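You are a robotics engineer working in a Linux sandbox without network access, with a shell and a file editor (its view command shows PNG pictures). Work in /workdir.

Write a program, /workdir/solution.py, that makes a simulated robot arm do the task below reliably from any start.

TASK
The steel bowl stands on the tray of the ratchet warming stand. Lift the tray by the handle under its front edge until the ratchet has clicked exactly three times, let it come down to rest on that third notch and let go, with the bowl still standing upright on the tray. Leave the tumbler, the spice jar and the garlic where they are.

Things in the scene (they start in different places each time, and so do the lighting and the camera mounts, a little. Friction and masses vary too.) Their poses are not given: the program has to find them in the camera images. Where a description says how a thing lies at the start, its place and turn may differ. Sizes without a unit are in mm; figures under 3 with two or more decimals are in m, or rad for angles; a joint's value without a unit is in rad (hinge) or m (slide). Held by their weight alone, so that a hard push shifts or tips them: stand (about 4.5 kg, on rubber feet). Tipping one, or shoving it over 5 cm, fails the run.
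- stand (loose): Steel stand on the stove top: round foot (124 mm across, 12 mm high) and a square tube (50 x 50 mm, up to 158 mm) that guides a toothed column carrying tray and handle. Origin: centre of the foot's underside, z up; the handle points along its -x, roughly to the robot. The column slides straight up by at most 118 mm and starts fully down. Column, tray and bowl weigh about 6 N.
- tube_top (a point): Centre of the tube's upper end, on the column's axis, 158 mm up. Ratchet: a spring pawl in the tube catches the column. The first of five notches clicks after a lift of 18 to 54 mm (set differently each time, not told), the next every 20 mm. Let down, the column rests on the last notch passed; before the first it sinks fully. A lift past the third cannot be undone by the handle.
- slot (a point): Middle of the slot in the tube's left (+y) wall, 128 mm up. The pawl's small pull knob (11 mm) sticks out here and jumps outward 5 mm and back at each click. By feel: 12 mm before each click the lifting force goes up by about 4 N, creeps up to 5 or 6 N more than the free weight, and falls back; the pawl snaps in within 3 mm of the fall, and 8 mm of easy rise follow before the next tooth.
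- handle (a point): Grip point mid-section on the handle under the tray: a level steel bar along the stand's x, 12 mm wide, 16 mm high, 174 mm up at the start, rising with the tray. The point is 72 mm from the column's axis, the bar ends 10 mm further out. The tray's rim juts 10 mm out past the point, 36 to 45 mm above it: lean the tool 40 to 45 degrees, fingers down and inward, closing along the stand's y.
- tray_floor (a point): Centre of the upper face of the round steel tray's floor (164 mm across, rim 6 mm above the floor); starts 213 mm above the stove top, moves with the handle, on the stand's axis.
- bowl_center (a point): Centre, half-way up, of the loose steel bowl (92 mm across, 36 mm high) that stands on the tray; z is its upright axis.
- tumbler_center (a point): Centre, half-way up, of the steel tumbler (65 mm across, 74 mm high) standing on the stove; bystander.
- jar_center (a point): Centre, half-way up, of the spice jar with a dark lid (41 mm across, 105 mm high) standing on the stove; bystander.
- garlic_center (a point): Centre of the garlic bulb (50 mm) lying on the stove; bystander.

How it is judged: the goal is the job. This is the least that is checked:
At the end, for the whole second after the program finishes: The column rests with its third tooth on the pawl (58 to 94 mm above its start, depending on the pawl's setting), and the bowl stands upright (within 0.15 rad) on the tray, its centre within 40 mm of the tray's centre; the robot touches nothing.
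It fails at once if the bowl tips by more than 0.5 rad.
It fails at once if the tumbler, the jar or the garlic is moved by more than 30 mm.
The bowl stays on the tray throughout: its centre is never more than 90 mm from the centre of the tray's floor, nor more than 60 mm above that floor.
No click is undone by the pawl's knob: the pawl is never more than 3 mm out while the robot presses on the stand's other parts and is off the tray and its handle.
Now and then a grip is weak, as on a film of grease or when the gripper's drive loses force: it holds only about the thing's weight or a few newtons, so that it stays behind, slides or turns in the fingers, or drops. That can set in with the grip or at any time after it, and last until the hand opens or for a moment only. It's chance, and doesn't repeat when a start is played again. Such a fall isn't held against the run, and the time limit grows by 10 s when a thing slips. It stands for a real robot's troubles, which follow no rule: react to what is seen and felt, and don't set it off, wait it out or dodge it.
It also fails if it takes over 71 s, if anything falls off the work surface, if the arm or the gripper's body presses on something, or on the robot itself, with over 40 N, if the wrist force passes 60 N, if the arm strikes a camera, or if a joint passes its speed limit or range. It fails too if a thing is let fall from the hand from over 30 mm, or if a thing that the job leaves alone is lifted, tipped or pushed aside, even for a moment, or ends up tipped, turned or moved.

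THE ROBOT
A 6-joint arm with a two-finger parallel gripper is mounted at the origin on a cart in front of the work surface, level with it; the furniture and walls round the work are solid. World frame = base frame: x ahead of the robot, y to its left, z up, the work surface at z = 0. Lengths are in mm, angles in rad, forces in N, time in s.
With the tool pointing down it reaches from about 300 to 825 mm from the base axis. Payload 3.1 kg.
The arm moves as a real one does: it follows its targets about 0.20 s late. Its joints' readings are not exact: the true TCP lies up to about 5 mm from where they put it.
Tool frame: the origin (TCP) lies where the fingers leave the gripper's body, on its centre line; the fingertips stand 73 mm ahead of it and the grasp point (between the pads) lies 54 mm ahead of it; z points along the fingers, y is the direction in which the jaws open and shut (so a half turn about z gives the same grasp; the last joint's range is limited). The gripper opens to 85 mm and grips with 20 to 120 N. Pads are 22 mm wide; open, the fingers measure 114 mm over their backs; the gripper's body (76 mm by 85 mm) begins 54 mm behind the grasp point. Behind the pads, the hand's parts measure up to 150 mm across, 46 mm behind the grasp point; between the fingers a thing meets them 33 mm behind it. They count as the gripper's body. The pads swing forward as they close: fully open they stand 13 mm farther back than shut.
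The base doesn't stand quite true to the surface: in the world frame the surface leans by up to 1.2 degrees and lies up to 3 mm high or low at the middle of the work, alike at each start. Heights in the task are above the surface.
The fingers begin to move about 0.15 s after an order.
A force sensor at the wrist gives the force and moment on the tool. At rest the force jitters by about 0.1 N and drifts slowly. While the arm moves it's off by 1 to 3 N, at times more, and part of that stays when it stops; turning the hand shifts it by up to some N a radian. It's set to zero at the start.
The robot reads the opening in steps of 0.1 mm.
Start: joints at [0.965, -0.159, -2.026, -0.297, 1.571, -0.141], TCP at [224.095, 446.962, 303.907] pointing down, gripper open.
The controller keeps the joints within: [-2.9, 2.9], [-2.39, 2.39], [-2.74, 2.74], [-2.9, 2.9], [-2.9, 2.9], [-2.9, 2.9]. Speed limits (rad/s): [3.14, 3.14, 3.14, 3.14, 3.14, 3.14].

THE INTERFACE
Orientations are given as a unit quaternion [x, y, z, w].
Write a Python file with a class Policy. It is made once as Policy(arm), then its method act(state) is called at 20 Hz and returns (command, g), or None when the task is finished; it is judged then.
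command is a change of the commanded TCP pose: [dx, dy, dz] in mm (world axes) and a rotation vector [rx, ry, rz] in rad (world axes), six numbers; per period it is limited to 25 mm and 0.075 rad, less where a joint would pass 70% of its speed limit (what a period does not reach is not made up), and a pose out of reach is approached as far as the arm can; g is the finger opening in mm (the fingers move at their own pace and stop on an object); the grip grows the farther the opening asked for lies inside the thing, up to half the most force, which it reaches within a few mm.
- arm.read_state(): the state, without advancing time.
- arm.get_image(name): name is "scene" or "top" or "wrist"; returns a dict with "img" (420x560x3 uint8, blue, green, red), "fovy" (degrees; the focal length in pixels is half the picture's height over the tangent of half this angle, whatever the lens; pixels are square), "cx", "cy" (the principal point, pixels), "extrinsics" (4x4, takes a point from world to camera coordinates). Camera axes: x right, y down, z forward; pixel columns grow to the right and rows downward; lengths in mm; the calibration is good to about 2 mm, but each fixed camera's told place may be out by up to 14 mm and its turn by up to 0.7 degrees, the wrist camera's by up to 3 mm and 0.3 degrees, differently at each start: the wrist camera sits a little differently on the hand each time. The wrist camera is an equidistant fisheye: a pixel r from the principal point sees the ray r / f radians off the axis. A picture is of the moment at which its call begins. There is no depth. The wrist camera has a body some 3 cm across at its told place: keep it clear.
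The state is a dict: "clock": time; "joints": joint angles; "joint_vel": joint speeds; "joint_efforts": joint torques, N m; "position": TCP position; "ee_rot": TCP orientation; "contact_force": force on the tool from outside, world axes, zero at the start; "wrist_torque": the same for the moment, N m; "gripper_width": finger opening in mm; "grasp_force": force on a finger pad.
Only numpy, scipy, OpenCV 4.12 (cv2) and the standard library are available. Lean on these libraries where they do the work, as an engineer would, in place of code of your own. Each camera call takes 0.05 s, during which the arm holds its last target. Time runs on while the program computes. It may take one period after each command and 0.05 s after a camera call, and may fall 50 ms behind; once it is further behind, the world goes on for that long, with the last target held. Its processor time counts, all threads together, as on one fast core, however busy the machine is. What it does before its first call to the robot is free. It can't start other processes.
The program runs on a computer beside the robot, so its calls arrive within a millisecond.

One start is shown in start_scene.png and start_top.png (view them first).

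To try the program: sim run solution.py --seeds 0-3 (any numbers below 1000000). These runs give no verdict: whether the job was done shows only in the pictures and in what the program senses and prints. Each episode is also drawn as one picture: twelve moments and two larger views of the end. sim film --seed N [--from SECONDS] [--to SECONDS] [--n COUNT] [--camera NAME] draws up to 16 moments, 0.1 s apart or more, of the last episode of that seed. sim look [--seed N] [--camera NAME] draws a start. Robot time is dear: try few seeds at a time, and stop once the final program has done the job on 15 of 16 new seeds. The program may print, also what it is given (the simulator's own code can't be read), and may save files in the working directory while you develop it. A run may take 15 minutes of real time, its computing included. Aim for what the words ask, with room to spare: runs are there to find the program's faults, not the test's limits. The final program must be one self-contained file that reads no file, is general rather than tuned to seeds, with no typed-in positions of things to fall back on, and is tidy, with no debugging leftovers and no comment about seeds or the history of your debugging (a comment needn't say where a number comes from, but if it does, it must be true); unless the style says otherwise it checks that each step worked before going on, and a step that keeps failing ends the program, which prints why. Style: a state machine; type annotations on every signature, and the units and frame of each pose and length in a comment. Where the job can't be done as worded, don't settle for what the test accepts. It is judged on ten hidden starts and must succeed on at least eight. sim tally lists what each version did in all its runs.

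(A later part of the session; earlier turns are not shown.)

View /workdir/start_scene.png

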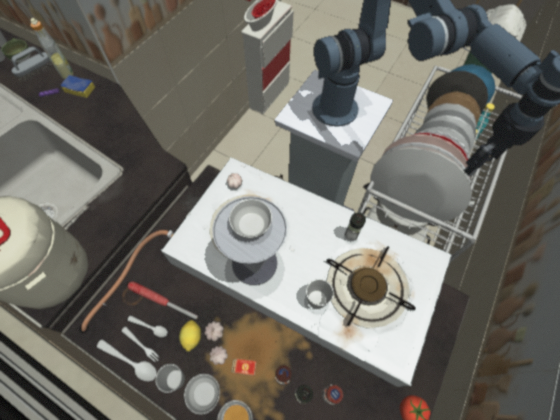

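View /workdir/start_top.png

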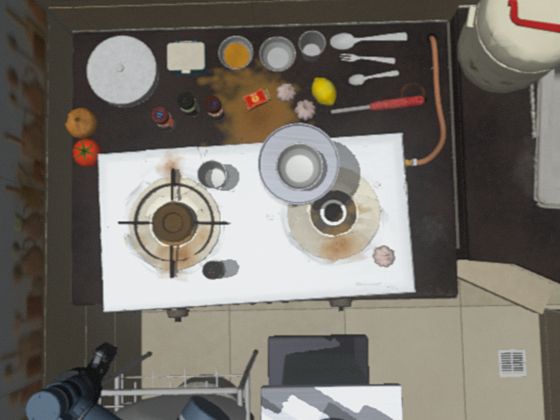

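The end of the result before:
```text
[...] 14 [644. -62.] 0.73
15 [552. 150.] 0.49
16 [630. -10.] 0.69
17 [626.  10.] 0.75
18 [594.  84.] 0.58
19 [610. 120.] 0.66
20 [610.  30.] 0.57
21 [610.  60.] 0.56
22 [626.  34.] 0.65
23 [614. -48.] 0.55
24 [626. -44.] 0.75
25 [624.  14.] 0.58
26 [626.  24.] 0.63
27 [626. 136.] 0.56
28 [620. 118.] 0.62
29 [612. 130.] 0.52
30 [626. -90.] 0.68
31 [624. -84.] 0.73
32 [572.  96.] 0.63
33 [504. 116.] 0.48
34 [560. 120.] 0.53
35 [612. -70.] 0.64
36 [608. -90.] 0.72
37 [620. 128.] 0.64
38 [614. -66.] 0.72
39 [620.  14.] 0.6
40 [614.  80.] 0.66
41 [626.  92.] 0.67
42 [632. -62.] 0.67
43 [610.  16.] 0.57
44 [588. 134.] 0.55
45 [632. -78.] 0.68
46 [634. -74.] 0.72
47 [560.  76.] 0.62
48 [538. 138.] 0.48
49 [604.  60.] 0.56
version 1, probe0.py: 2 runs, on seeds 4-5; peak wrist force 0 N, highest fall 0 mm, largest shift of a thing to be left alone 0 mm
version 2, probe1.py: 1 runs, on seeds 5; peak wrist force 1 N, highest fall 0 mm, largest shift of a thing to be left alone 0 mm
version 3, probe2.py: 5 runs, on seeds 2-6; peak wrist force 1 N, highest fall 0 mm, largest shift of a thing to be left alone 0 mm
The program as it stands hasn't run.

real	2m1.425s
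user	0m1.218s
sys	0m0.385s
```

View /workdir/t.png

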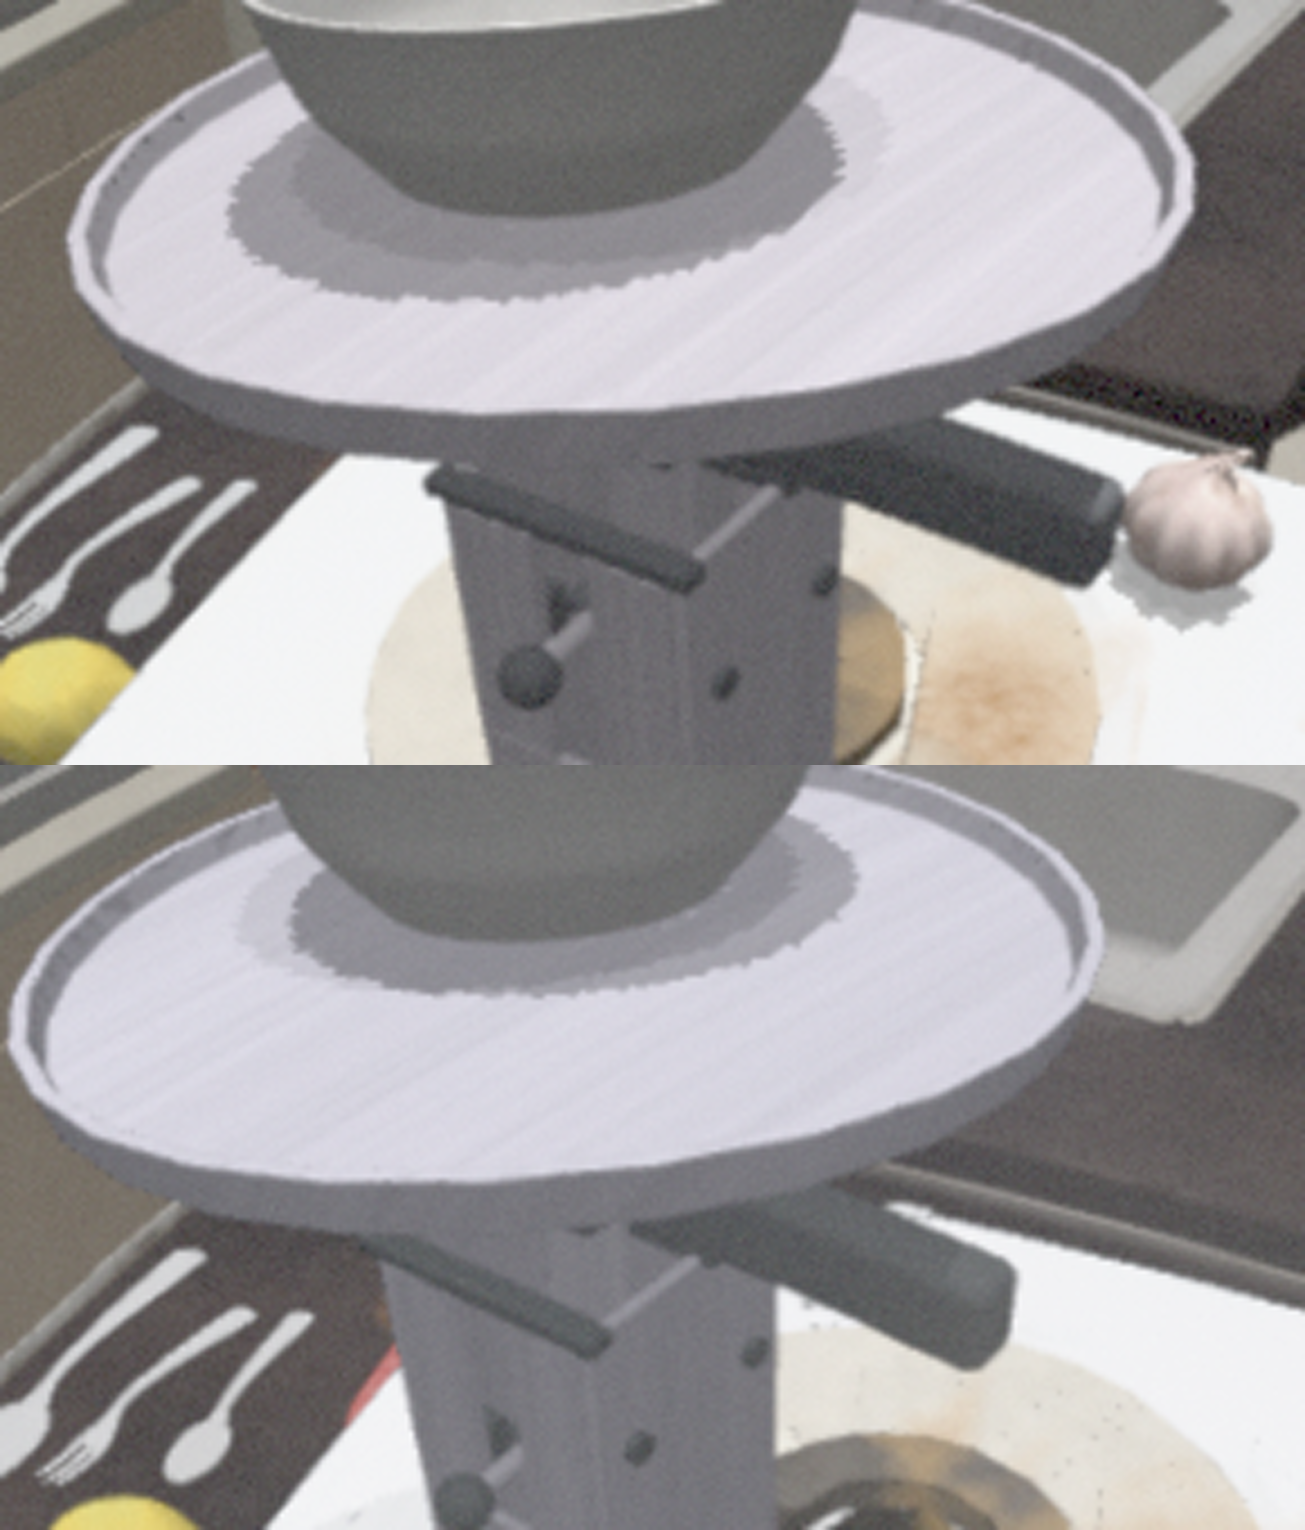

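```bash
cd /workdir; cat > vis.py <<'E'
"""Lift the tray of the ratchet warming stand to its third notch.

The fixed cameras find the tray; the wrist camera refines its place and finds
the handle. During the lift the wrist force shows the ratchet's teeth, while the
wrist camera measures the tray's true height, and so any slip in the fingers.

Lengths are in mm, angles in rad, forces in N and times in s. Poses are in the
world (base) frame unless a comment names another.
"""
from __future__ import annotations

from collections.abc import Generator
from dataclasses import dataclass
from enum import Enum, auto
from typing import Any

import cv2
import numpy as np
from scipy.spatial.transform import Rotation

UP = np.array([0.0, 0.0, 1.0])

# The stand, mm. The "rim centre" is the centre of the upper face of the tray's rim.
RIM_HEIGHT = 219.0        # rim centre above the stove, column fully down
RIM_OUTER = 82.5          # radii of the rim
RIM_INNER = 80.0
RIM_INSIDE_DEPTH = 6.0    # heights of the rim's inner and outer wall
RIM_OUTSIDE_DEPTH = 9.0
HANDLE_DROP = 45.0        # handle's centre line below the rim centre
HANDLE_ROOT = 40.0        # from the column's axis to where the bar stands clear of the tube
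HANDLE_END = 82.0         # from the column's axis to the bar's end
HANDLE_WIDTH = 12.0
HANDLE_HEIGHT = 16.0
HANDLE_ROUNDING = 0.6     # what the rounded edges take off the bar's outline


class StepFailed(Exception):
    """A step did not work and cannot be tried again."""


# ---------------------------------------------------------------- perception

def grid(*axes: np.ndarray) -> np.ndarray:
    """All combinations of the axes' values, with the coordinates in the last dimension."""
    return np.stack(np.meshgrid(*axes, indexing="ij"), axis=-1)


class View:
    """One calibrated picture."""

    def __init__(self, shot: dict[str, Any], fisheye: bool) -> None:
        self.gray = cv2.cvtColor(shot["img"], cv2.COLOR_BGR2GRAY).astype(np.float32)
        self.fisheye = fisheye
        self.focal = self.gray.shape[0] / 2 / np.tan(np.radians(shot["fovy"]) / 2)  # pixels
        self.principal = np.array([shot["cx"], shot["cy"]])                         # pixels
        self.extrinsics = np.asarray(shot["extrinsics"])          # world to camera, mm
        self.origin = np.linalg.inv(self.extrinsics)[:3, 3]       # mm, world
        self.gradients: dict[float, np.ndarray] = {}

    def project(self, points: np.ndarray) -> np.ndarray:
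        """Pixels (column, row) of points (mm, world)."""
        cam = points @ self.extrinsics[:3, :3].T + self.extrinsics[:3, 3]  # mm, camera
        if self.fisheye:
            off_axis = np.hypot(cam[..., :1], cam[..., 1:2]) + 1e-9
            scale = np.arctan2(off_axis, cam[..., 2:]) / off_axis
        else:
            scale = 1.0 / cam[..., 2:]
        return (self.principal + self.focal * scale * cam[..., :2]).astype(np.float32)

    def edge(self, pixels: np.ndarray, normals: np.ndarray, blur: float) -> np.ndarray:
        """How clearly (-1 to 1) the picture brightens along `normals`; `blur` is in pixels."""
        if blur not in self.gradients:
            smooth = cv2.GaussianBlur(cv2.log(self.gray + 20.0), (0, 0), blur)
            self.gradients[blur] = cv2.merge([cv2.Sobel(smooth, -1, 1, 0, scale=blur / 8),
                                              cv2.Sobel(smooth, -1, 0, 1, scale=blur / 8)])
        gradient = cv2.remap(self.gradients[blur], pixels, None, cv2.INTER_LINEAR)
        size = np.hypot(gradient[..., 0], gradient[..., 1]) + 1e-9
        alignment = (gradient * normals).sum(axis=-1) / size
        return alignment * alignment * alignment * size / (size + 0.06)


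def locate_tray(top: View, scene: View) -> np.ndarray | None:
    """Rough rim centre (mm, world): where both fixed cameras see a ring of the rim's size."""
    cell = 2.0    # mm
    slack = 25    # cells by which the two cameras may disagree
    plane = grid(np.arange(300, 900, cell), np.arange(-450, 450, cell), np.array([RIM_HEIGHT]))[:, :, 0]
    steps = np.arange(-46, 47) * cell
    offset = steps[None, :] + 1j * steps[:, None]
    weight = np.exp(-0.5 * ((np.abs(offset) - RIM_OUTER) / cell) ** 2)
    ring = weight / weight.sum() * np.exp(2j * np.angle(offset))
    scores = []
    for view in (top, scene):
        flat = cv2.remap(view.gray, view.project(plane), None, cv2.INTER_LINEAR,
                         borderMode=cv2.BORDER_REPLICATE)
        gradient = cv2.Sobel(flat, -1, 1, 0) + 1j * cv2.Sobel(flat, -1, 0, 1)
        direction = gradient ** 2 / (np.abs(gradient) ** 2 + 20.0 ** 2)
        scores.append(cv2.filter2D(direction.real, -1, ring.real) + cv2.filter2D(direction.imag, -1, ring.imag))
    both = scores[0] + cv2.dilate(scores[1], np.ones((2 * slack + 1, 2 * slack + 1), np.uint8))
    if both.max() < 0.8:
        return None
    places = plane.reshape(-1, 3)
    by_top = places[both.argmax()]
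    nearby = np.abs(plane - by_top).max(axis=-1) <= slack * cell
    return (by_top + places[(scores[1] * nearby).argmax()]) / 2


def circle(radius: float, depth: float, count: int = 60) -> np.ndarray:
    """Points of a level circle `depth` below the rim centre (mm, world axes, from that centre)."""
    angle = np.linspace(0, 2 * np.pi, count, endpoint=False)
    return np.stack([radius * np.cos(angle), radius * np.sin(angle), np.full(count, -depth)], axis=-1)


def rim_scores(view: View, centres: np.ndarray, blur: float) -> np.ndarray:
    """Match (up to 1) of the rim's bright top and darker walls for each rim centre (mm, world)."""
    middle = centres.mean(axis=0)
    facing = circle(1.0, 0.0) @ (view.origin - middle) - RIM_OUTER   # mm; positive: outer wall seen
    outside, inside = facing > 10.0, facing < -40.0
    # Each edge with the sign of its outward change in brightness; 0 if the background decides.
    edges = [(circle(RIM_OUTER, 0.0)[outside], -1), (circle(RIM_OUTER, 0.0)[~outside], 0),
             (circle(RIM_OUTER, RIM_OUTSIDE_DEPTH)[outside], 0),
             (circle(RIM_INNER, 0.0)[inside], 1), (circle(RIM_INNER, RIM_INSIDE_DEPTH)[inside], -1)]
    points = np.concatenate([part for part, _ in edges])
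    signs = np.concatenate([np.full(len(part), sign) for part, sign in edges])
    tangents = view.project(middle + points + 0.01 * np.cross(UP, points)) - view.project(middle + points)
    normals = tangents[:, ::-1] * [-1, 1] / np.linalg.norm(tangents, axis=1, keepdims=True)
    response = view.edge(view.project(centres[:, None] + points), normals, blur)
    return np.where(signs == 0, np.abs(response), signs * response).mean(axis=1)


def fit_rim(view: View, guess: np.ndarray, across: float, vertical: float) -> tuple[np.ndarray, float]:
    """Rim centre (mm, world) within about `across` and `vertical` mm of `guess`, and its match."""
    spans = [np.arange(-span, span + 0.1, 2.0) for span in (across, across, vertical)]
    centres = guess + grid(*spans).reshape(-1, 3)
    centre = centres[rim_scores(view, centres, 2.0).argmax()]
    neighbours = grid(*[np.arange(-1.0, 2.0)] * 3).reshape(-1, 3)
    for step in (1.0, 1.0, 1.0, 0.5, 0.5, 0.25, 0.25):
        scores = rim_scores(view, centre + step * neighbours, 1.2)
        centre = centre + step * neighbours[scores.argmax()]
    return centre, float(scores.max())


def handle_scores(view: View, centre: np.ndarray, yaws: np.ndarray) -> np.ndarray:
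    """Length (mm) of the handle's outline that the picture confirms, for each yaw of the stand."""
    half_width, half_height = HANDLE_WIDTH / 2 - HANDLE_ROUNDING, HANDLE_HEIGHT / 2 - HANDLE_ROUNDING
    corners = grid(np.array([-HANDLE_ROOT, HANDLE_ROUNDING - HANDLE_END]), np.array([-half_width, half_width]),
                   np.array([-half_height, half_height]) - HANDLE_DROP).reshape(-1, 3)  # mm, stand axes
    hidden = np.zeros(view.gray.shape, np.uint8)
    tray = centre + np.concatenate([circle(RIM_OUTER + 2, 0.0), circle(RIM_OUTER + 2, RIM_OUTSIDE_DEPTH + 1)])
    cv2.fillConvexPoly(hidden, cv2.convexHull(view.project(tray).round().astype(np.int32)), 1)
    pixel_size = np.linalg.norm(view.origin - centre) / view.focal   # mm
    along = np.linspace(0.04, 0.96, 20, dtype=np.float32)[None, :, None]
    scores = []
    for turn in Rotation.from_rotvec(np.outer(yaws, UP)).as_matrix():
        pixels = view.project(centre + corners @ turn.T)
        first = cv2.convexHull(pixels, returnPoints=False).ravel()
        second = np.roll(first, -1)
        real = np.maximum(first, second) >= 4   # the cut across the bar's root is no edge
        starts, sides = pixels[first[real]], pixels[second[real]] - pixels[first[real]]
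        lengths = np.linalg.norm(sides, axis=1, keepdims=True)
        samples = starts[:, None] + along * sides[:, None]
        response = view.edge(samples, (sides[:, ::-1] * [1, -1] / lengths)[:, None], 1.2)
        response = np.maximum(response, -0.5 * response)   # the bar is darker than most backgrounds
        response *= 1 - cv2.remap(hidden, samples, None, cv2.INTER_NEAREST)
        scores.append((response * lengths).mean(axis=1).sum() * pixel_size)
    return np.array(scores)
E
cat > tv.py <<'E'
import vis,pickle,glob,time,sys
from vis import *
np.set_printoptions(precision=2,suppress=True,linewidth=170)
if len(sys.argv)>1: vis.RIM_OUTER,vis.RIM_INNER=map(float,sys.argv[1:3])
rows=[]
for f in sorted(glob.glob('d/p2*')):
    c,l,vs=pickle.load(open(f,'rb'));yaws=np.arange(-1,1,.01);S=[];V=[]
    for s,_ in vs:
        t=time.process_time();v=View(s,True);cc,q=fit_rim(v,np.r_[c,219],24,6);t1=time.process_time();h=handle_scores(v,cc,yaws);S.append(h);V.append((v,cc,s))
        print(c,cc,'%.2f yaw %.2f %.1f'%(q,yaws[h.argmax()],h.max()),'%.2f %.2f'%(t1-t,time.process_time()-t1))
    S=sum(S);y=yaws[S.argmax()];print('  =>',y,S.max(),S[abs(yaws-y)>.15].max(),np.std([x[1] for x in V],axis=0))
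    r=[]
    for v,cc,s in V:
        im=cv2.resize(s['img'],None,fx=2,fy=2)
        P=np.r_[circle(82.5,0),circle(80,6),Rotation.from_euler('z',y).apply(grid([-82,-60,-40],[-6,6],[-53,-37]).reshape(-1,3))]
        for p in v.project(cc+P): cv2.circle(im,tuple((p*2+1).astype(int)),1,(0,0,255),-1)
        r.append(im[:320,240:800])
    rows.append(np.hstack(r))
cv2.imwrite('t.png',np.vstack(rows))
E
for a in "82 80" "83.5 81" "84.5 82"; do echo $a; python3 tv.py $a | grep '=>'; done; python3 tv.py
```

View /workdir/t.png

```text
82 80
  => -0.13999999999999924 111.94188428185801 31.53972427084816 [1.56 1.24 1.62]
  => -0.22999999999999932 101.4431135447475 32.44606935827744 [2.97 1.31 2.14]
  => 0.11000000000000099 34.85765330079346 32.438920397024326 [4.9  0.92 1.08]
  => -0.0999999999999992 70.74453194544388 27.206071301834342 [0.71 0.77 0.35]
  => 0.18000000000000105 43.4904361183053 42.736757177353496 [0.61 1.27 0.51]
83.5 81
  => -0.15999999999999925 93.90457111502398 28.06688972283392 [3.54 2.3  2.05]
  => -0.049999999999999156 51.64184809990188 45.741103536526396 [ 2.97 10.37  5.64]
  => 0.09000000000000097 34.68991755833825 28.90489420245879 [4.69 0.31 1.43]
  => -0.10999999999999921 48.70356348607115 26.042458918205877 [0.96 1.12 0.92]
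  => -0.2199999999999993 42.36867502767978 36.817595527536156 [1.5  6.55 3.39]
84.5 82
  => -0.18999999999999928 102.9523763873721 29.17549734765043 [2.67 2.55 0.47]
  => -0.049999999999999156 48.08821588557177 44.8488378885006 [ 2.26 10.34  5.36]
  => 0.040000000000000924 36.888439722962524 31.282999202430403 [4.38 1.62 2.14]
  => -0.15999999999999925 45.51119052791435 24.949783556400472 [8.41 6.19 4.44]
  => -0.2099999999999993 36.540263028653214 32.32725298620495 [1.53 6.64 4.01]
[505.  98.] [505.25  87.25 209.5 ] 0.25 yaw -0.18 18.1 0.21 0.01
[505.  98.] [505.   88.  213.5] 0.41 yaw -0.15 61.5 0.06 0.01
[505.  98.] [508.25  90.25 210.5 ] 0.25 yaw -0.15 35.8 0.06 0.01
  => -0.14999999999999925 113.4809250427653 30.201942850387944 [1.48 1.27 1.7 ]
[569.  68.] [580.    57.75 212.25] 0.17 yaw -0.56 15.3 0.06 0.01
[569.  68.] [582.    59.5  210.75] 0.40 yaw -0.23 60.3 0.06 0.01
[569.  68.] [584.    62.25 208.5 ] 0.22 yaw -0.24 25.3 0.06 0.01
  => -0.23999999999999932 94.58772534550181 28.502909754294492 [1.63 1.85 1.54]
[598. 129.] [590.  115.  213.5] 0.17 yaw -0.89 12.6 0.06 0.01
[598. 129.] [582.5 120.5 216.5] 0.21 yaw 0.08 27.6 0.06 0.01
[598. 129.] [587.5  118.75 214.75] 0.17 yaw -0.23 11.0 0.06 0.01
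  => 0.08000000000000096 42.529781299054534 30.104082774387443 [3.12 2.29 1.23]
[633. -52.] [627.25 -55.   210.5 ] 0.30 yaw -0.10 12.2 0.06 0.01
[633. -52.] [627.5 -54.5 212. ] 0.39 yaw -0.13 27.7 0.06 0.01
[633. -52.] [628.75 -53.25 211.25] 0.30 yaw -0.10 33.3 0.06 0.01
  => -0.0999999999999992 66.09092034755815 26.65184367905757 [0.66 0.74 0.61]
[638. -28.] [635.25 -29.5  209.75] 0.29 yaw -0.70 11.4 0.06 0.01
[638. -28.] [637.   -30.5  211.25] 0.39 yaw 0.01 33.6 0.06 0.01
[638. -28.] [636.25 -27.   210.75] 0.26 yaw 0.17 26.1 0.06 0.01
  => 0.010000000000000897 41.24201946602902 38.549648687906895 [0.72 1.47 0.62]
```

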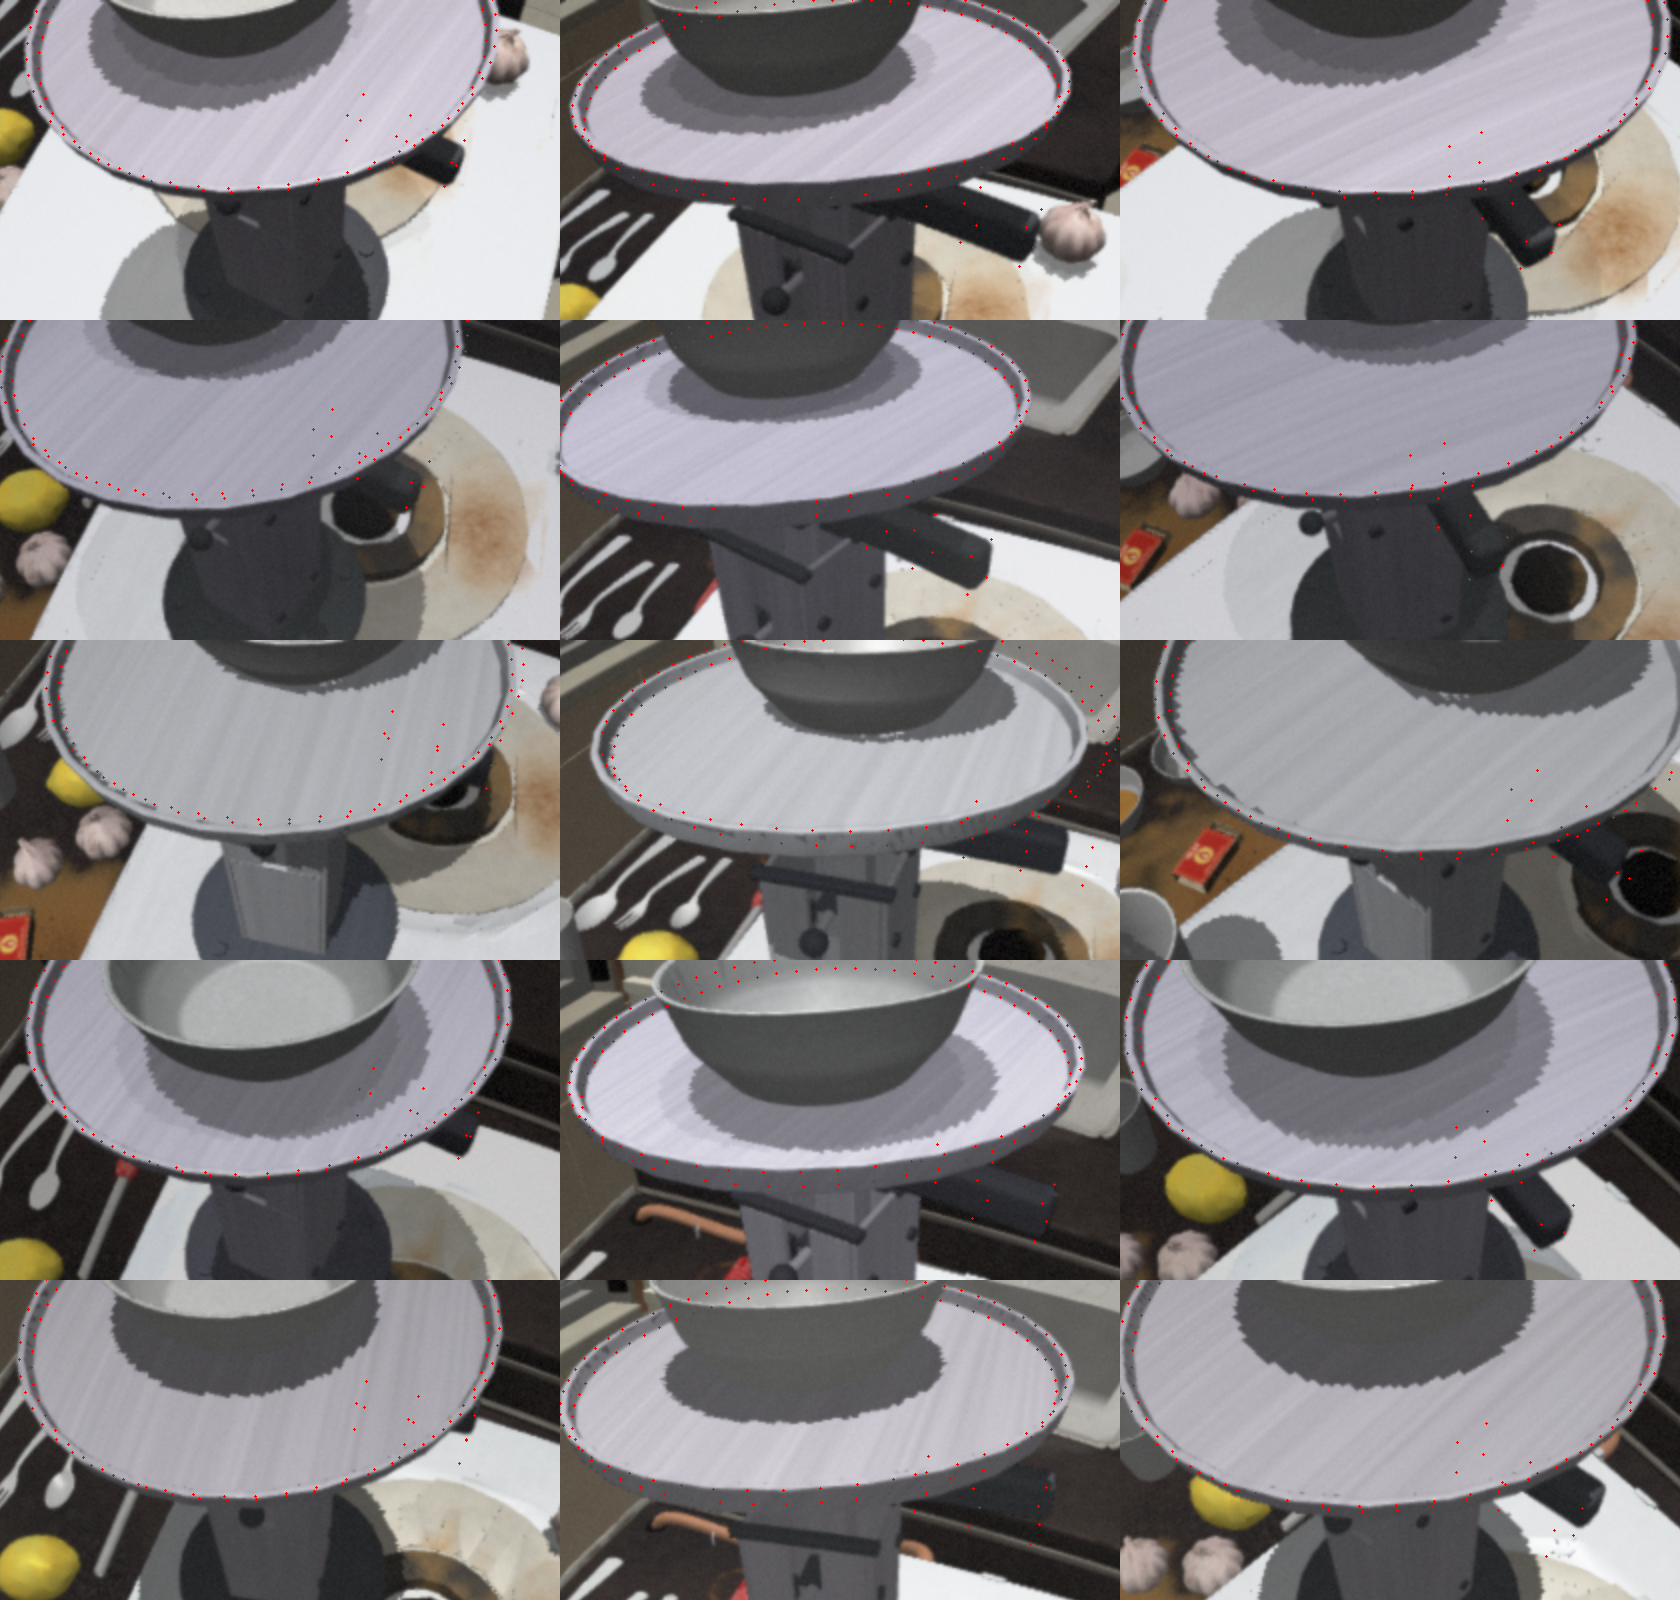

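```bash
cd /workdir; cat > tr.py <<'E'
import vis,pickle,glob
from vis import *
np.set_printoptions(precision=2,suppress=True,linewidth=170)
for f in sorted(glob.glob('d/p[12]*')):
    c,l,vs=pickle.load(open(f,'rb'));V=[View(s,True) for s,_ in vs];print(f)
    for ro in(78,79,80,81,82,83):
        vis.RIM_OUTER,vis.RIM_INNER=ro,ro-2.3
        r=[fit_rim(v,np.r_[c,213],24,16) for v in V]
        print(ro,*[x[0] for x in r],np.array([x[1] for x in r]))
E
python3 tr.py
```

```text
d/p1.pkl
78 [503.75  98.25 220.  ] [504.    97.75 221.  ] [503.    97.75 219.75] [0.59 0.64 0.48]
79 [504.5   96.75 216.5 ] [505.5   97.25 217.25] [504.75  97.25 217.  ] [0.59 0.64 0.48]
80 [505.5   95.25 213.  ] [506.25  97.   214.25] [506.5   96.75 214.25] [0.59 0.64 0.49]
81 [506.5   93.75 209.5 ] [507.25  96.75 210.75] [508.    96.25 211.75] [0.59 0.64 0.48]
82 [507.25  92.5  206.5 ] [508.75  96.25 207.  ] [509.75  95.75 209.25] [0.59 0.64 0.49]
83 [508.25  91.   203.25] [509.75  96.   203.75] [511.5   95.25 206.5 ] [0.59 0.63 0.49]
d/p2_505_98.pkl
78 [500.5  96.5 217.5] [500.75  97.75 217.5 ] [500.25  96.   218.  ] [0.24 0.4  0.25]
79 [505.5   91.5  209.75] [500.75  95.75 217.25] [502.    94.75 216.5 ] [0.23 0.41 0.25]
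80 [502.75  92.25 213.25] [501.75  93.75 216.25] [503.75  93.5  214.75] [0.25 0.41 0.25]
81 [507.5   87.75 207.  ] [503.25  91.25 215.  ] [505.75  92.   212.75] [0.23 0.41 0.25]
82 [505.    88.   209.25] [506.25  87.75 212.75] [507.5   90.75 211.25] [0.25 0.41 0.25]
83 [510.    83.   201.25] [508.    83.   210.75] [509.75  88.5  208.25] [0.24 0.4  0.25]
d/p2_569_68.pkl
78 [580.    66.5  211.25] [577.25  68.25 215.  ] [575.5  68.  215.5] [0.23 0.39 0.21]
79 [579.25  65.75 212.25] [579.25  65.25 213.75] [581.5   66.5  209.75] [0.23 0.39 0.2 ]
80 [582.75  62.25 206.5 ] [580.75  62.75 212.5 ] [579.25  65.5  212.5 ] [0.23 0.39 0.22]
81 [581.  62. 208.] [582.    60.75 211.5 ] [581.    64.25 211.  ] [0.23 0.39 0.22]
82 [585.25  58.   202.5 ] [583.5   58.25 210.25] [583.25  62.75 208.75] [0.23 0.4  0.22]
83 [586.   56.  201.5] [585.25  55.75 209.  ] [585.    61.5  207.25] [0.23 0.4  0.22]
d/p2_598_129.pkl
78 [591.5  123.   210.75] [587.25 126.5  215.5 ] [585.75 124.25 216.5 ] [0.21 0.34 0.22]
79 [588.75 123.75 213.75] [588.25 124.25 214.5 ] [587.5  122.75 214.75] [0.22 0.34 0.22]
80 [589.75 121.5  211.25] [589.75 121.25 213.25] [589.25 121.25 213.  ] [0.22 0.35 0.22]
81 [594.75 116.5  204.  ] [591.25 118.75 212.  ] [591.   119.75 211.5 ] [0.21 0.35 0.23]
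82 [591.75 117.25 207.  ] [592.25 116.75 211.  ] [592.75 118.5  209.75] [0.23 0.35 0.23]
83 [596.75 112.25 200.  ] [593.5  114.25 209.75] [594.5 117.  208. ] [0.22 0.35 0.23]
d/p2_633_-52.pkl
78 [622.75 -46.25 219.5 ] [621.75 -44.   217.  ] [621.25 -47.75 218.25] [0.29 0.39 0.29]
79 [623.75 -48.25 217.  ] [624.  -47.  215.5] [623.  -49.  216.5] [0.29 0.39 0.29]
80 [624.75 -50.25 215.  ] [625.25 -49.5  214.25] [624.75 -50.25 215.  ] [0.3  0.39 0.29]
81 [625.75 -52.25 212.75] [626.75 -52.   213.  ] [626.5  -51.5  213.25] [0.3  0.39 0.29]
82 [626.75 -54.25 210.75] [627.75 -53.75 212.  ] [628.25 -52.75 211.5 ] [0.3  0.39 0.29]
83 [627.75 -56.25 208.75] [629.5 -56.5 210.5] [629.75 -54.   210.  ] [0.3  0.39 0.29]
d/p2_638_-28.pkl
78 [630.5 -20.5 219. ] [629.75 -19.25 217.  ] [628.5 -21.5 218. ] [0.28 0.38 0.27]
79 [631.5 -22.5 217. ] [631.   -21.25 216.  ] [630.25 -22.75 216.25] [0.28 0.38 0.27]
80 [632.75 -24.75 214.75] [632.25 -23.5  214.75] [632.   -24.   214.75] [0.28 0.38 0.26]
81 [633.75 -26.75 212.75] [635. -27. 213.] [633.75 -25.25 213.  ] [0.28 0.39 0.26]
82 [634.75 -28.5  210.75] [636.25 -29.5  211.75] [635.25 -26.25 211.5 ] [0.28 0.39 0.26]
83 [635.75 -30.5  208.75] [637.75 -32.   210.5 ] [637.   -27.5  209.75] [0.28 0.39 0.26]
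```

```bash
cd /workdir; cat > tr.py <<'E'
import vis,pickle,glob
from vis import *
np.set_printoptions(precision=2,suppress=True,linewidth=170)
for f in glob.glob('d/start*'):
  d=pickle.load(open(f,'rb'));T,S=View(d['top'],False),View(d['scene'],False)
  for v in(T,S):
    o=[]
    for ro in range(74,85):
        vis.RIM_OUTER,vis.RIM_INNER=ro,ro-2.3;c=locate_tray(T,S)
        o.append(rim_scores(v,c+grid(np.arange(-20,20,.5),np.arange(-20,20,.5),[0]).reshape(-1,3),.6).max())
    print(np.array(o),74+np.argmax(o))
for f in sorted(glob.glob('d/p[12]*')):
    c,l,vs=pickle.load(open(f,'rb'));V=[View(s,True) for s,_ in vs];print(f)
    for ro in(76,77,78,79):
        vis.RIM_OUTER,vis.RIM_INNER=ro,ro-2.3
        r=[fit_rim(v,np.r_[c,219],24,6) for v in V]
        yaws=np.arange(-.5,.5,.02);o=[]
        for e in range(74,86):
            for dr in range(39,50):
                vis.HANDLE_END,vis.HANDLE_DROP=e,dr
                s=sum(handle_scores(v,x[0],yaws) for v,x in zip(V,r));o.append((s.max(),e,dr,yaws[s.argmax()]))
        print(ro,*[x[0] for x in r],np.array([x[1] for x in r]),np.array(max(o)))
E
python3 tr.py
```

```text
[0.21 0.22 0.23 0.26 0.26 0.26 0.28 0.25 0.2  0.16 0.13] 80
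[0.22 0.22 0.22 0.23 0.27 0.3  0.34 0.35 0.33 0.28 0.23] 81
[0.17 0.18 0.17 0.19 0.17 0.16 0.18 0.15 0.13 0.12 0.11] 77
[0.18 0.19 0.2  0.23 0.26 0.28 0.29 0.29 0.27 0.25 0.23] 80
d/p1.pkl
76 [501.75 101.25 226.75] [502.    98.5  227.75] [499.5  98.5 225. ] [0.59 0.63 0.48] [30.99 79.   39.   -0.16]
77 [502.75  99.75 223.25] [503.    98.   224.25] [501.25  98.25 222.5 ] [0.59 0.64 0.48] [31.58 80.   41.   -0.16]
78 [503.75  98.25 220.  ] [504.    97.75 221.  ] [503.    97.75 219.75] [0.59 0.64 0.48] [31.87 81.   42.   -0.16]
79 [504.5   96.75 216.5 ] [505.5   97.25 217.25] [504.75  97.25 217.  ] [0.59 0.64 0.48] [31.62 82.   43.   -0.16]
d/p2_505_98.pkl
76 [498. 101. 223.] [498.   102.25 219.75] [496.75  98.5  221.25] [0.24 0.4  0.25] [105.17  78.    41.    -0.16]
77 [503.25  96.   214.75] [498.  100.5 219.5] [498.5   97.25 219.75] [0.23 0.4  0.25] [98.29 78.   43.   -0.14]
78 [500.5  96.5 217.5] [500.75  97.75 217.5 ] [500.25  96.   218.  ] [0.24 0.4  0.25] [114.61  80.    42.    -0.16]
79 [501.75  94.5  215.75] [500.75  95.75 217.25] [502.    94.75 216.5 ] [0.25 0.41 0.25] [117.44  80.    44.    -0.14]
d/p2_569_68.pkl
76 [577.5   70.75 215.5 ] [574.75  72.5  217.25] [575.75  70.25 215.  ] [0.23 0.38 0.2 ] [92.82 79.   42.   -0.2 ]
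77 [577.    69.75 216.25] [575.5   71.   216.25] [573.5   69.25 217.75] [0.23 0.39 0.21] [95.51 80.   39.   -0.26]
78 [578.    67.75 213.5 ] [577.25  68.25 215.  ] [575.5  68.  215.5] [0.23 0.39 0.21] [95.79 80.   43.   -0.24]
79 [579.25  65.75 212.25] [579.25  65.25 213.75] [577.25  66.75 214.25] [0.23 0.39 0.21] [101.69  82.    43.    -0.24]
d/p2_598_129.pkl
76 [589.5  127.25 214.75] [584.5  131.75 218.  ] [587.25 126.25 213.5 ] [0.21 0.34 0.2 ] [59.92 82.   43.    0.2 ]
77 [586.75 128.   217.75] [585.75 129.25 216.75] [584.  125.5 218. ] [0.22 0.34 0.22] [62.27 78.   42.    0.14]
78 [589.5 121.5 217. ] [587.25 126.5  215.5 ] [585.75 124.25 216.5 ] [0.21 0.34 0.22] [62.17 81.   42.    0.1 ]
79 [588.75 123.75 213.75] [588.25 124.25 214.5 ] [587.5  122.75 214.75] [0.22 0.34 0.22] [67.83 80.   44.    0.14]
d/p2_633_-52.pkl
76 [620.5  -41.5  222.75] [619.   -39.25 219.5 ] [617.75 -45.25 221.75] [0.29 0.39 0.29] [84.3  77.   43.   -0.08]
77 [621.75 -44.25 221.5 ] [621.75 -42.75 217.75] [619.5 -46.5 220. ] [0.29 0.39 0.29] [87.33 78.   44.   -0.08]
78 [622.75 -46.25 219.5 ] [621.75 -44.   217.  ] [621.25 -47.75 218.25] [0.29 0.39 0.29] [87.26 80.   44.   -0.08]
79 [623.75 -48.25 217.  ] [624.  -47.  215.5] [623.  -49.  216.5] [0.29 0.39 0.29] [91.99 80.   45.   -0.08]
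d/p2_638_-28.pkl
76 [628.5  -16.75 222.75] [628.5  -15.5  218.75] [625.  -19.  221.5] [0.28 0.38 0.27] [57.81 85.   44.   -0.24]
77 [629.5  -18.75 220.75] [628.5  -17.   218.25] [626.75 -20.25 219.75] [0.28 0.38 0.27] [58.49 85.   46.   -0.22]
78 [630.5 -20.5 219. ] [629.75 -19.25 217.  ] [628.5 -21.5 218. ] [0.28 0.38 0.27] [59.11 85.   46.   -0.22]
79 [631.5 -22.5 217. ] [631.   -21.25 216.  ] [630.25 -22.75 216.25] [0.28 0.38 0.27] [58.81 85.   47.   -0.22]
```

```bash
cd /workdir; sed -i 's/^RIM_OUTER = 82.5 .*/RIM_OUTER = 80.0          # radii of the rim as the cameras see it/; s/^RIM_INNER = 80.0/RIM_INNER = 77.7/' vis.py; sed -i 's/,24,6)/,26,12)/; s/circle(82.5,0),circle(80,6)/circle(80,0)/' tv.py; python3 tv.py
```

View /workdir/t.png

```text
[505.  98.] [502.75  92.25 213.25] 0.25 yaw -0.14 29.7 0.34 0.01
[505.  98.] [501.75  93.75 216.25] 0.41 yaw -0.13 54.6 0.13 0.01
[505.  98.] [503.75  93.5  214.75] 0.25 yaw -0.15 30.9 0.12 0.01
  => -0.13999999999999924 113.0233370035439 40.71804617601284 [0.82 0.66 1.22]
[569.  68.] [582.75  62.25 206.5 ] 0.23 yaw -0.45 20.7 0.12 0.01
[569.  68.] [580.75  62.75 212.5 ] 0.39 yaw -0.22 61.1 0.12 0.01
[569.  68.] [579.25  65.5  212.5 ] 0.22 yaw -0.23 29.5 0.12 0.01
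  => -0.22999999999999932 96.21657851208627 37.28146594870756 [1.43 1.43 2.83]
[598. 129.] [589.75 121.5  211.25] 0.22 yaw -0.82 14.3 0.12 0.01
[598. 129.] [589.75 121.25 213.25] 0.35 yaw 0.14 49.7 0.11 0.01
[598. 129.] [589.25 121.25 213.  ] 0.22 yaw 0.15 11.3 0.12 0.01
  => 0.15000000000000102 69.72223402347363 32.63362862753364 [0.24 0.12 0.89]
[633. -52.] [624.75 -50.25 215.  ] 0.30 yaw -0.09 20.0 0.12 0.01
[633. -52.] [625.25 -49.5  214.25] 0.39 yaw -0.10 34.8 0.11 0.01
[633. -52.] [624.75 -50.25 215.  ] 0.29 yaw -0.09 39.0 0.12 0.01
  => -0.08999999999999919 91.65576800312527 33.16450817250358 [0.24 0.35 0.35]
[638. -28.] [632.75 -24.75 214.75] 0.28 yaw -0.70 13.8 0.12 0.01
[638. -28.] [632.25 -23.5  214.75] 0.38 yaw 0.06 36.2 0.11 0.01
[638. -28.] [632.   -24.   214.75] 0.26 yaw 0.19 29.6 0.12 0.01
  => 0.19000000000000106 50.212676058536694 47.628408801226556 [0.31 0.51 0.  ]
```

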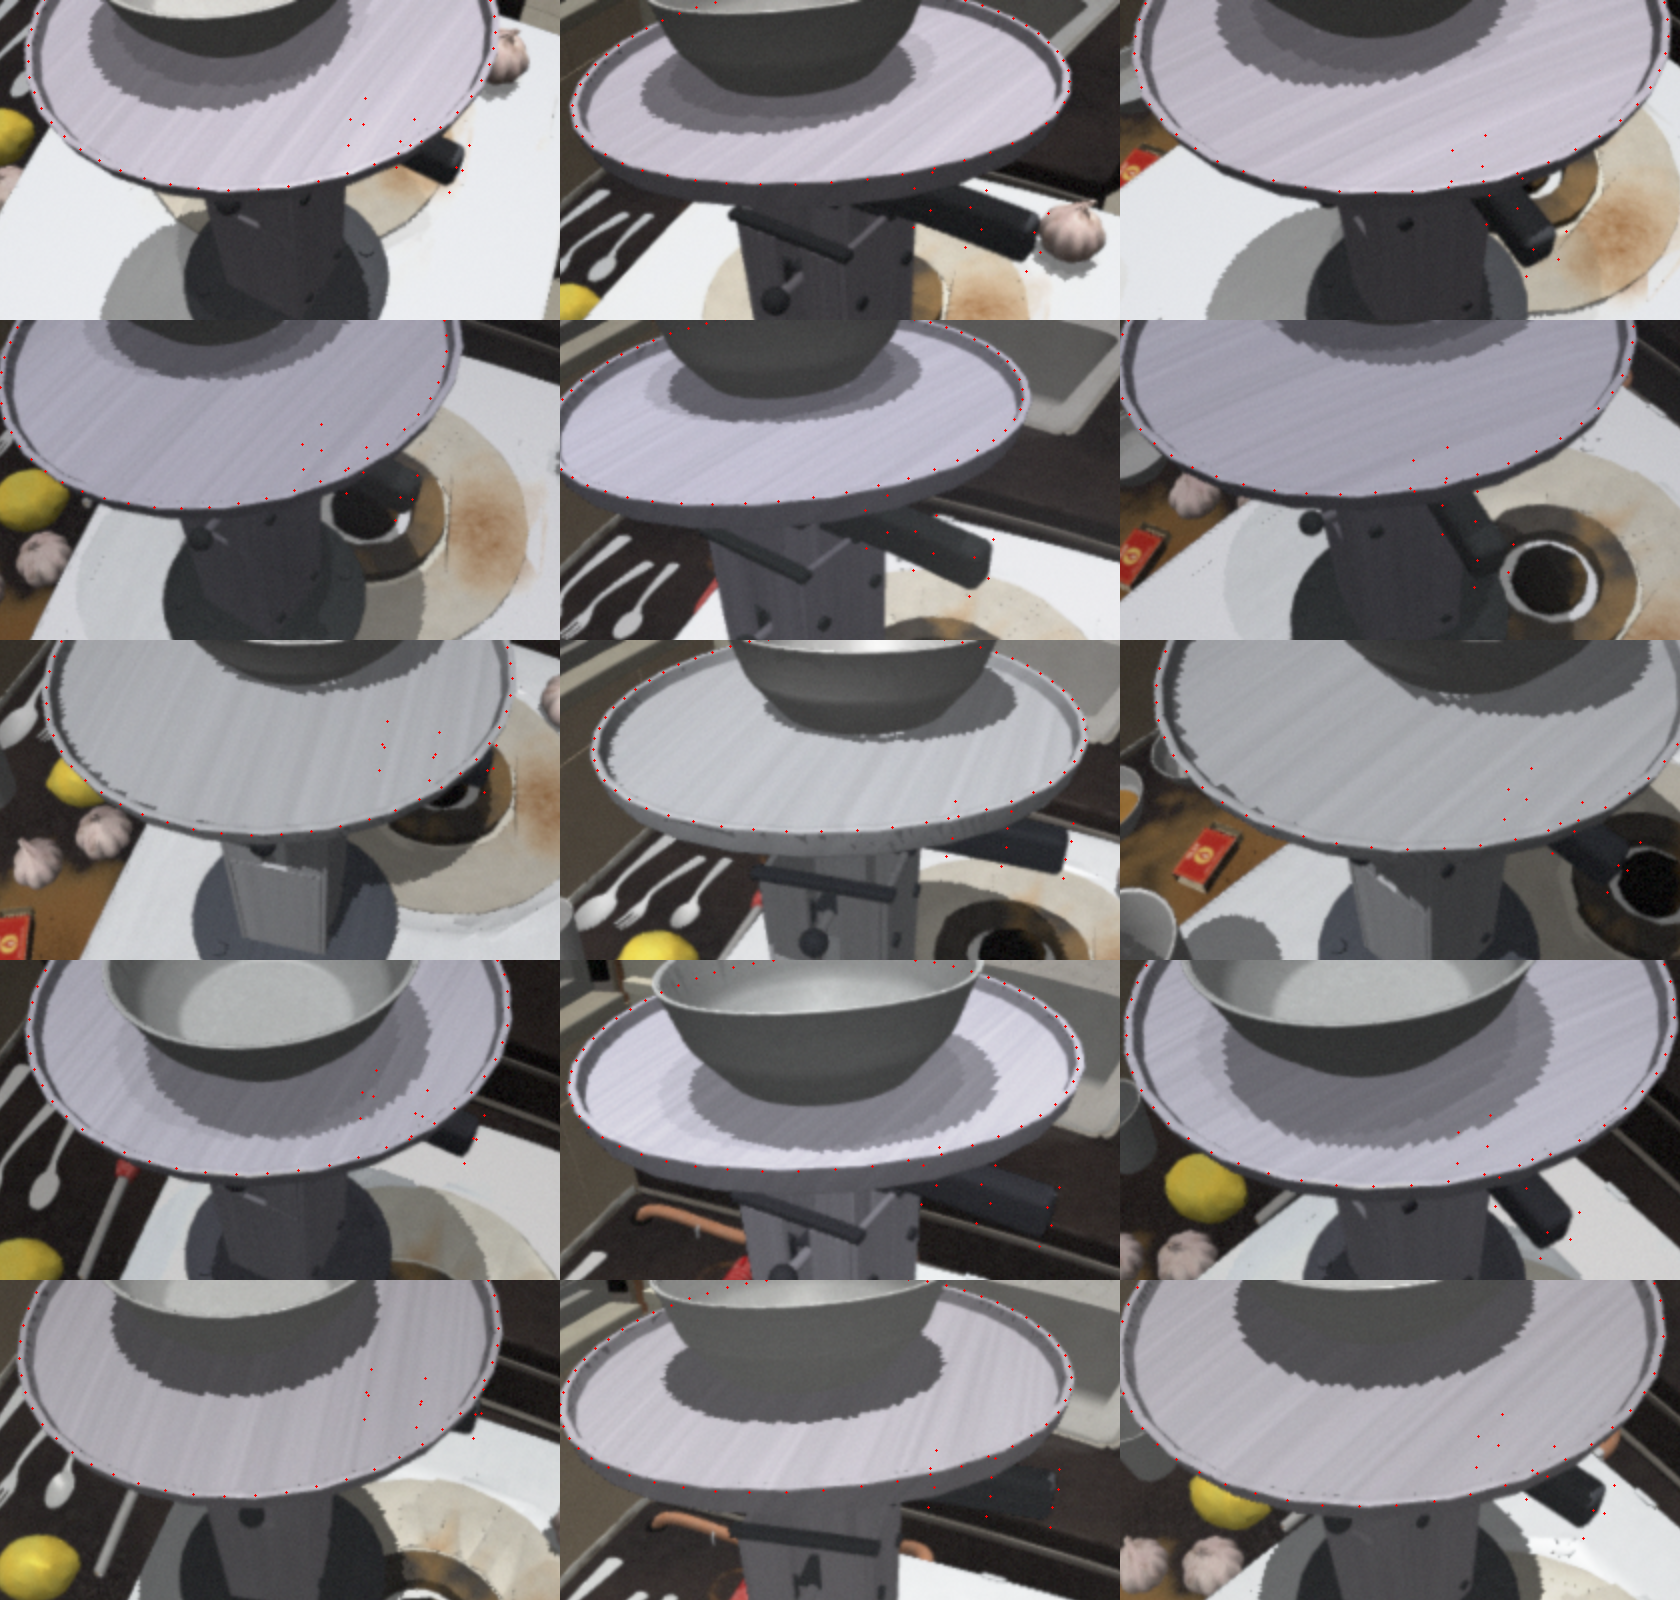

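```bash
cd /workdir; cat > tr.py <<'E'
import pickle,glob,itertools,types
import numpy as np
np.set_printoptions(precision=2,suppress=True,linewidth=190)
src=open('vis.py').read()
for name,s in [('base',src),('flip',src.replace('* [1, -1] / lengths','* [-1, 1] / lengths'))]:
  g={'__name__':'__main__'};exec(s,g);D=[]
  for f in sorted(glob.glob('d/p2*')):
    c,l,vs=pickle.load(open(f,'rb'));V=[g['View'](s,True) for s,_ in vs]
    D.append([(v,g['fit_rim'](v,np.r_[c,215],24,6)[0]) for v in V])
  yaws=np.arange(-.8,.8,.02);o=[]
  for e,dr,ro in itertools.product((80,81,82,83),(43,44,45,46),(.3,.8,1.3)):
    g.update(HANDLE_END=e,HANDLE_DROP=dr,HANDLE_ROUNDING=ro)
    S=np.array([sum(g['handle_scores'](v,c,yaws) for v,c in d) for d in D]);y=yaws[S.argmax(1)]
    o.append((S.max(1).sum().round(),e,dr,ro,y,S.max(1),(S*(abs(yaws-y[:,None])>.15)).max(1)))
  o.sort(key=lambda x:-x[0]);print(name);[print(*x) for x in o[:5]]
E
python3 tr.py
```

```text
base
429.0 82 45 0.8 [-0.14 -0.22  0.14 -0.1   0.18] [117.04 101.78  69.63  90.19  50.29] [39.58 34.26 32.05 28.24 40.54]
425.0 82 44 0.8 [-0.16 -0.24  0.12 -0.1   0.02] [121.12 102.99  68.1   83.89  49.07] [33.09 33.98 33.4  31.25 48.28]
422.0 82 46 0.8 [-0.14 -0.22  0.16 -0.08  0.06] [109.84 100.76  68.99  91.4   50.56] [38.46 35.44 32.13 31.08 43.47]
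421.0 81 45 0.8 [-0.14 -0.22  0.14 -0.1   0.18] [122.94  94.38  71.06  86.84  45.68] [36.64 33.36 31.52 26.77 37.45]
421.0 83 45 0.8 [-0.14 -0.22  0.14 -0.1   0.04] [111.64 102.73  70.02  87.1   49.76] [42.58 35.91 31.83 28.8  43.31]
flip
273.0 82 43 0.3 [-0.16 -0.22 -0.18 -0.14 -0.04] [54.7  63.82 50.09 60.87 43.81] [36.31 33.43 41.33 27.66 35.42]
272.0 82 44 0.3 [-0.14 -0.18 -0.16 -0.14 -0.02] [55.05 62.86 48.88 60.92 43.96] [37.06 32.31 41.32 26.99 36.45]
271.0 81 45 0.3 [-0.14 -0.18 -0.14 -0.12  0.  ] [54.24 63.87 47.37 61.21 44.53] [38.07 33.03 38.31 26.2  35.94]
271.0 81 46 0.3 [-0.12 -0.16 -0.12 -0.12  0.02] [50.58 66.74 44.93 62.02 47.18] [38.21 31.87 37.38 28.8  33.67]
271.0 82 45 0.3 [-0.14 -0.18 -0.16 -0.12  0.  ] [52.53 65.23 45.33 61.26 46.58] [37.08 33.52 41.54 27.95 34.55]
```

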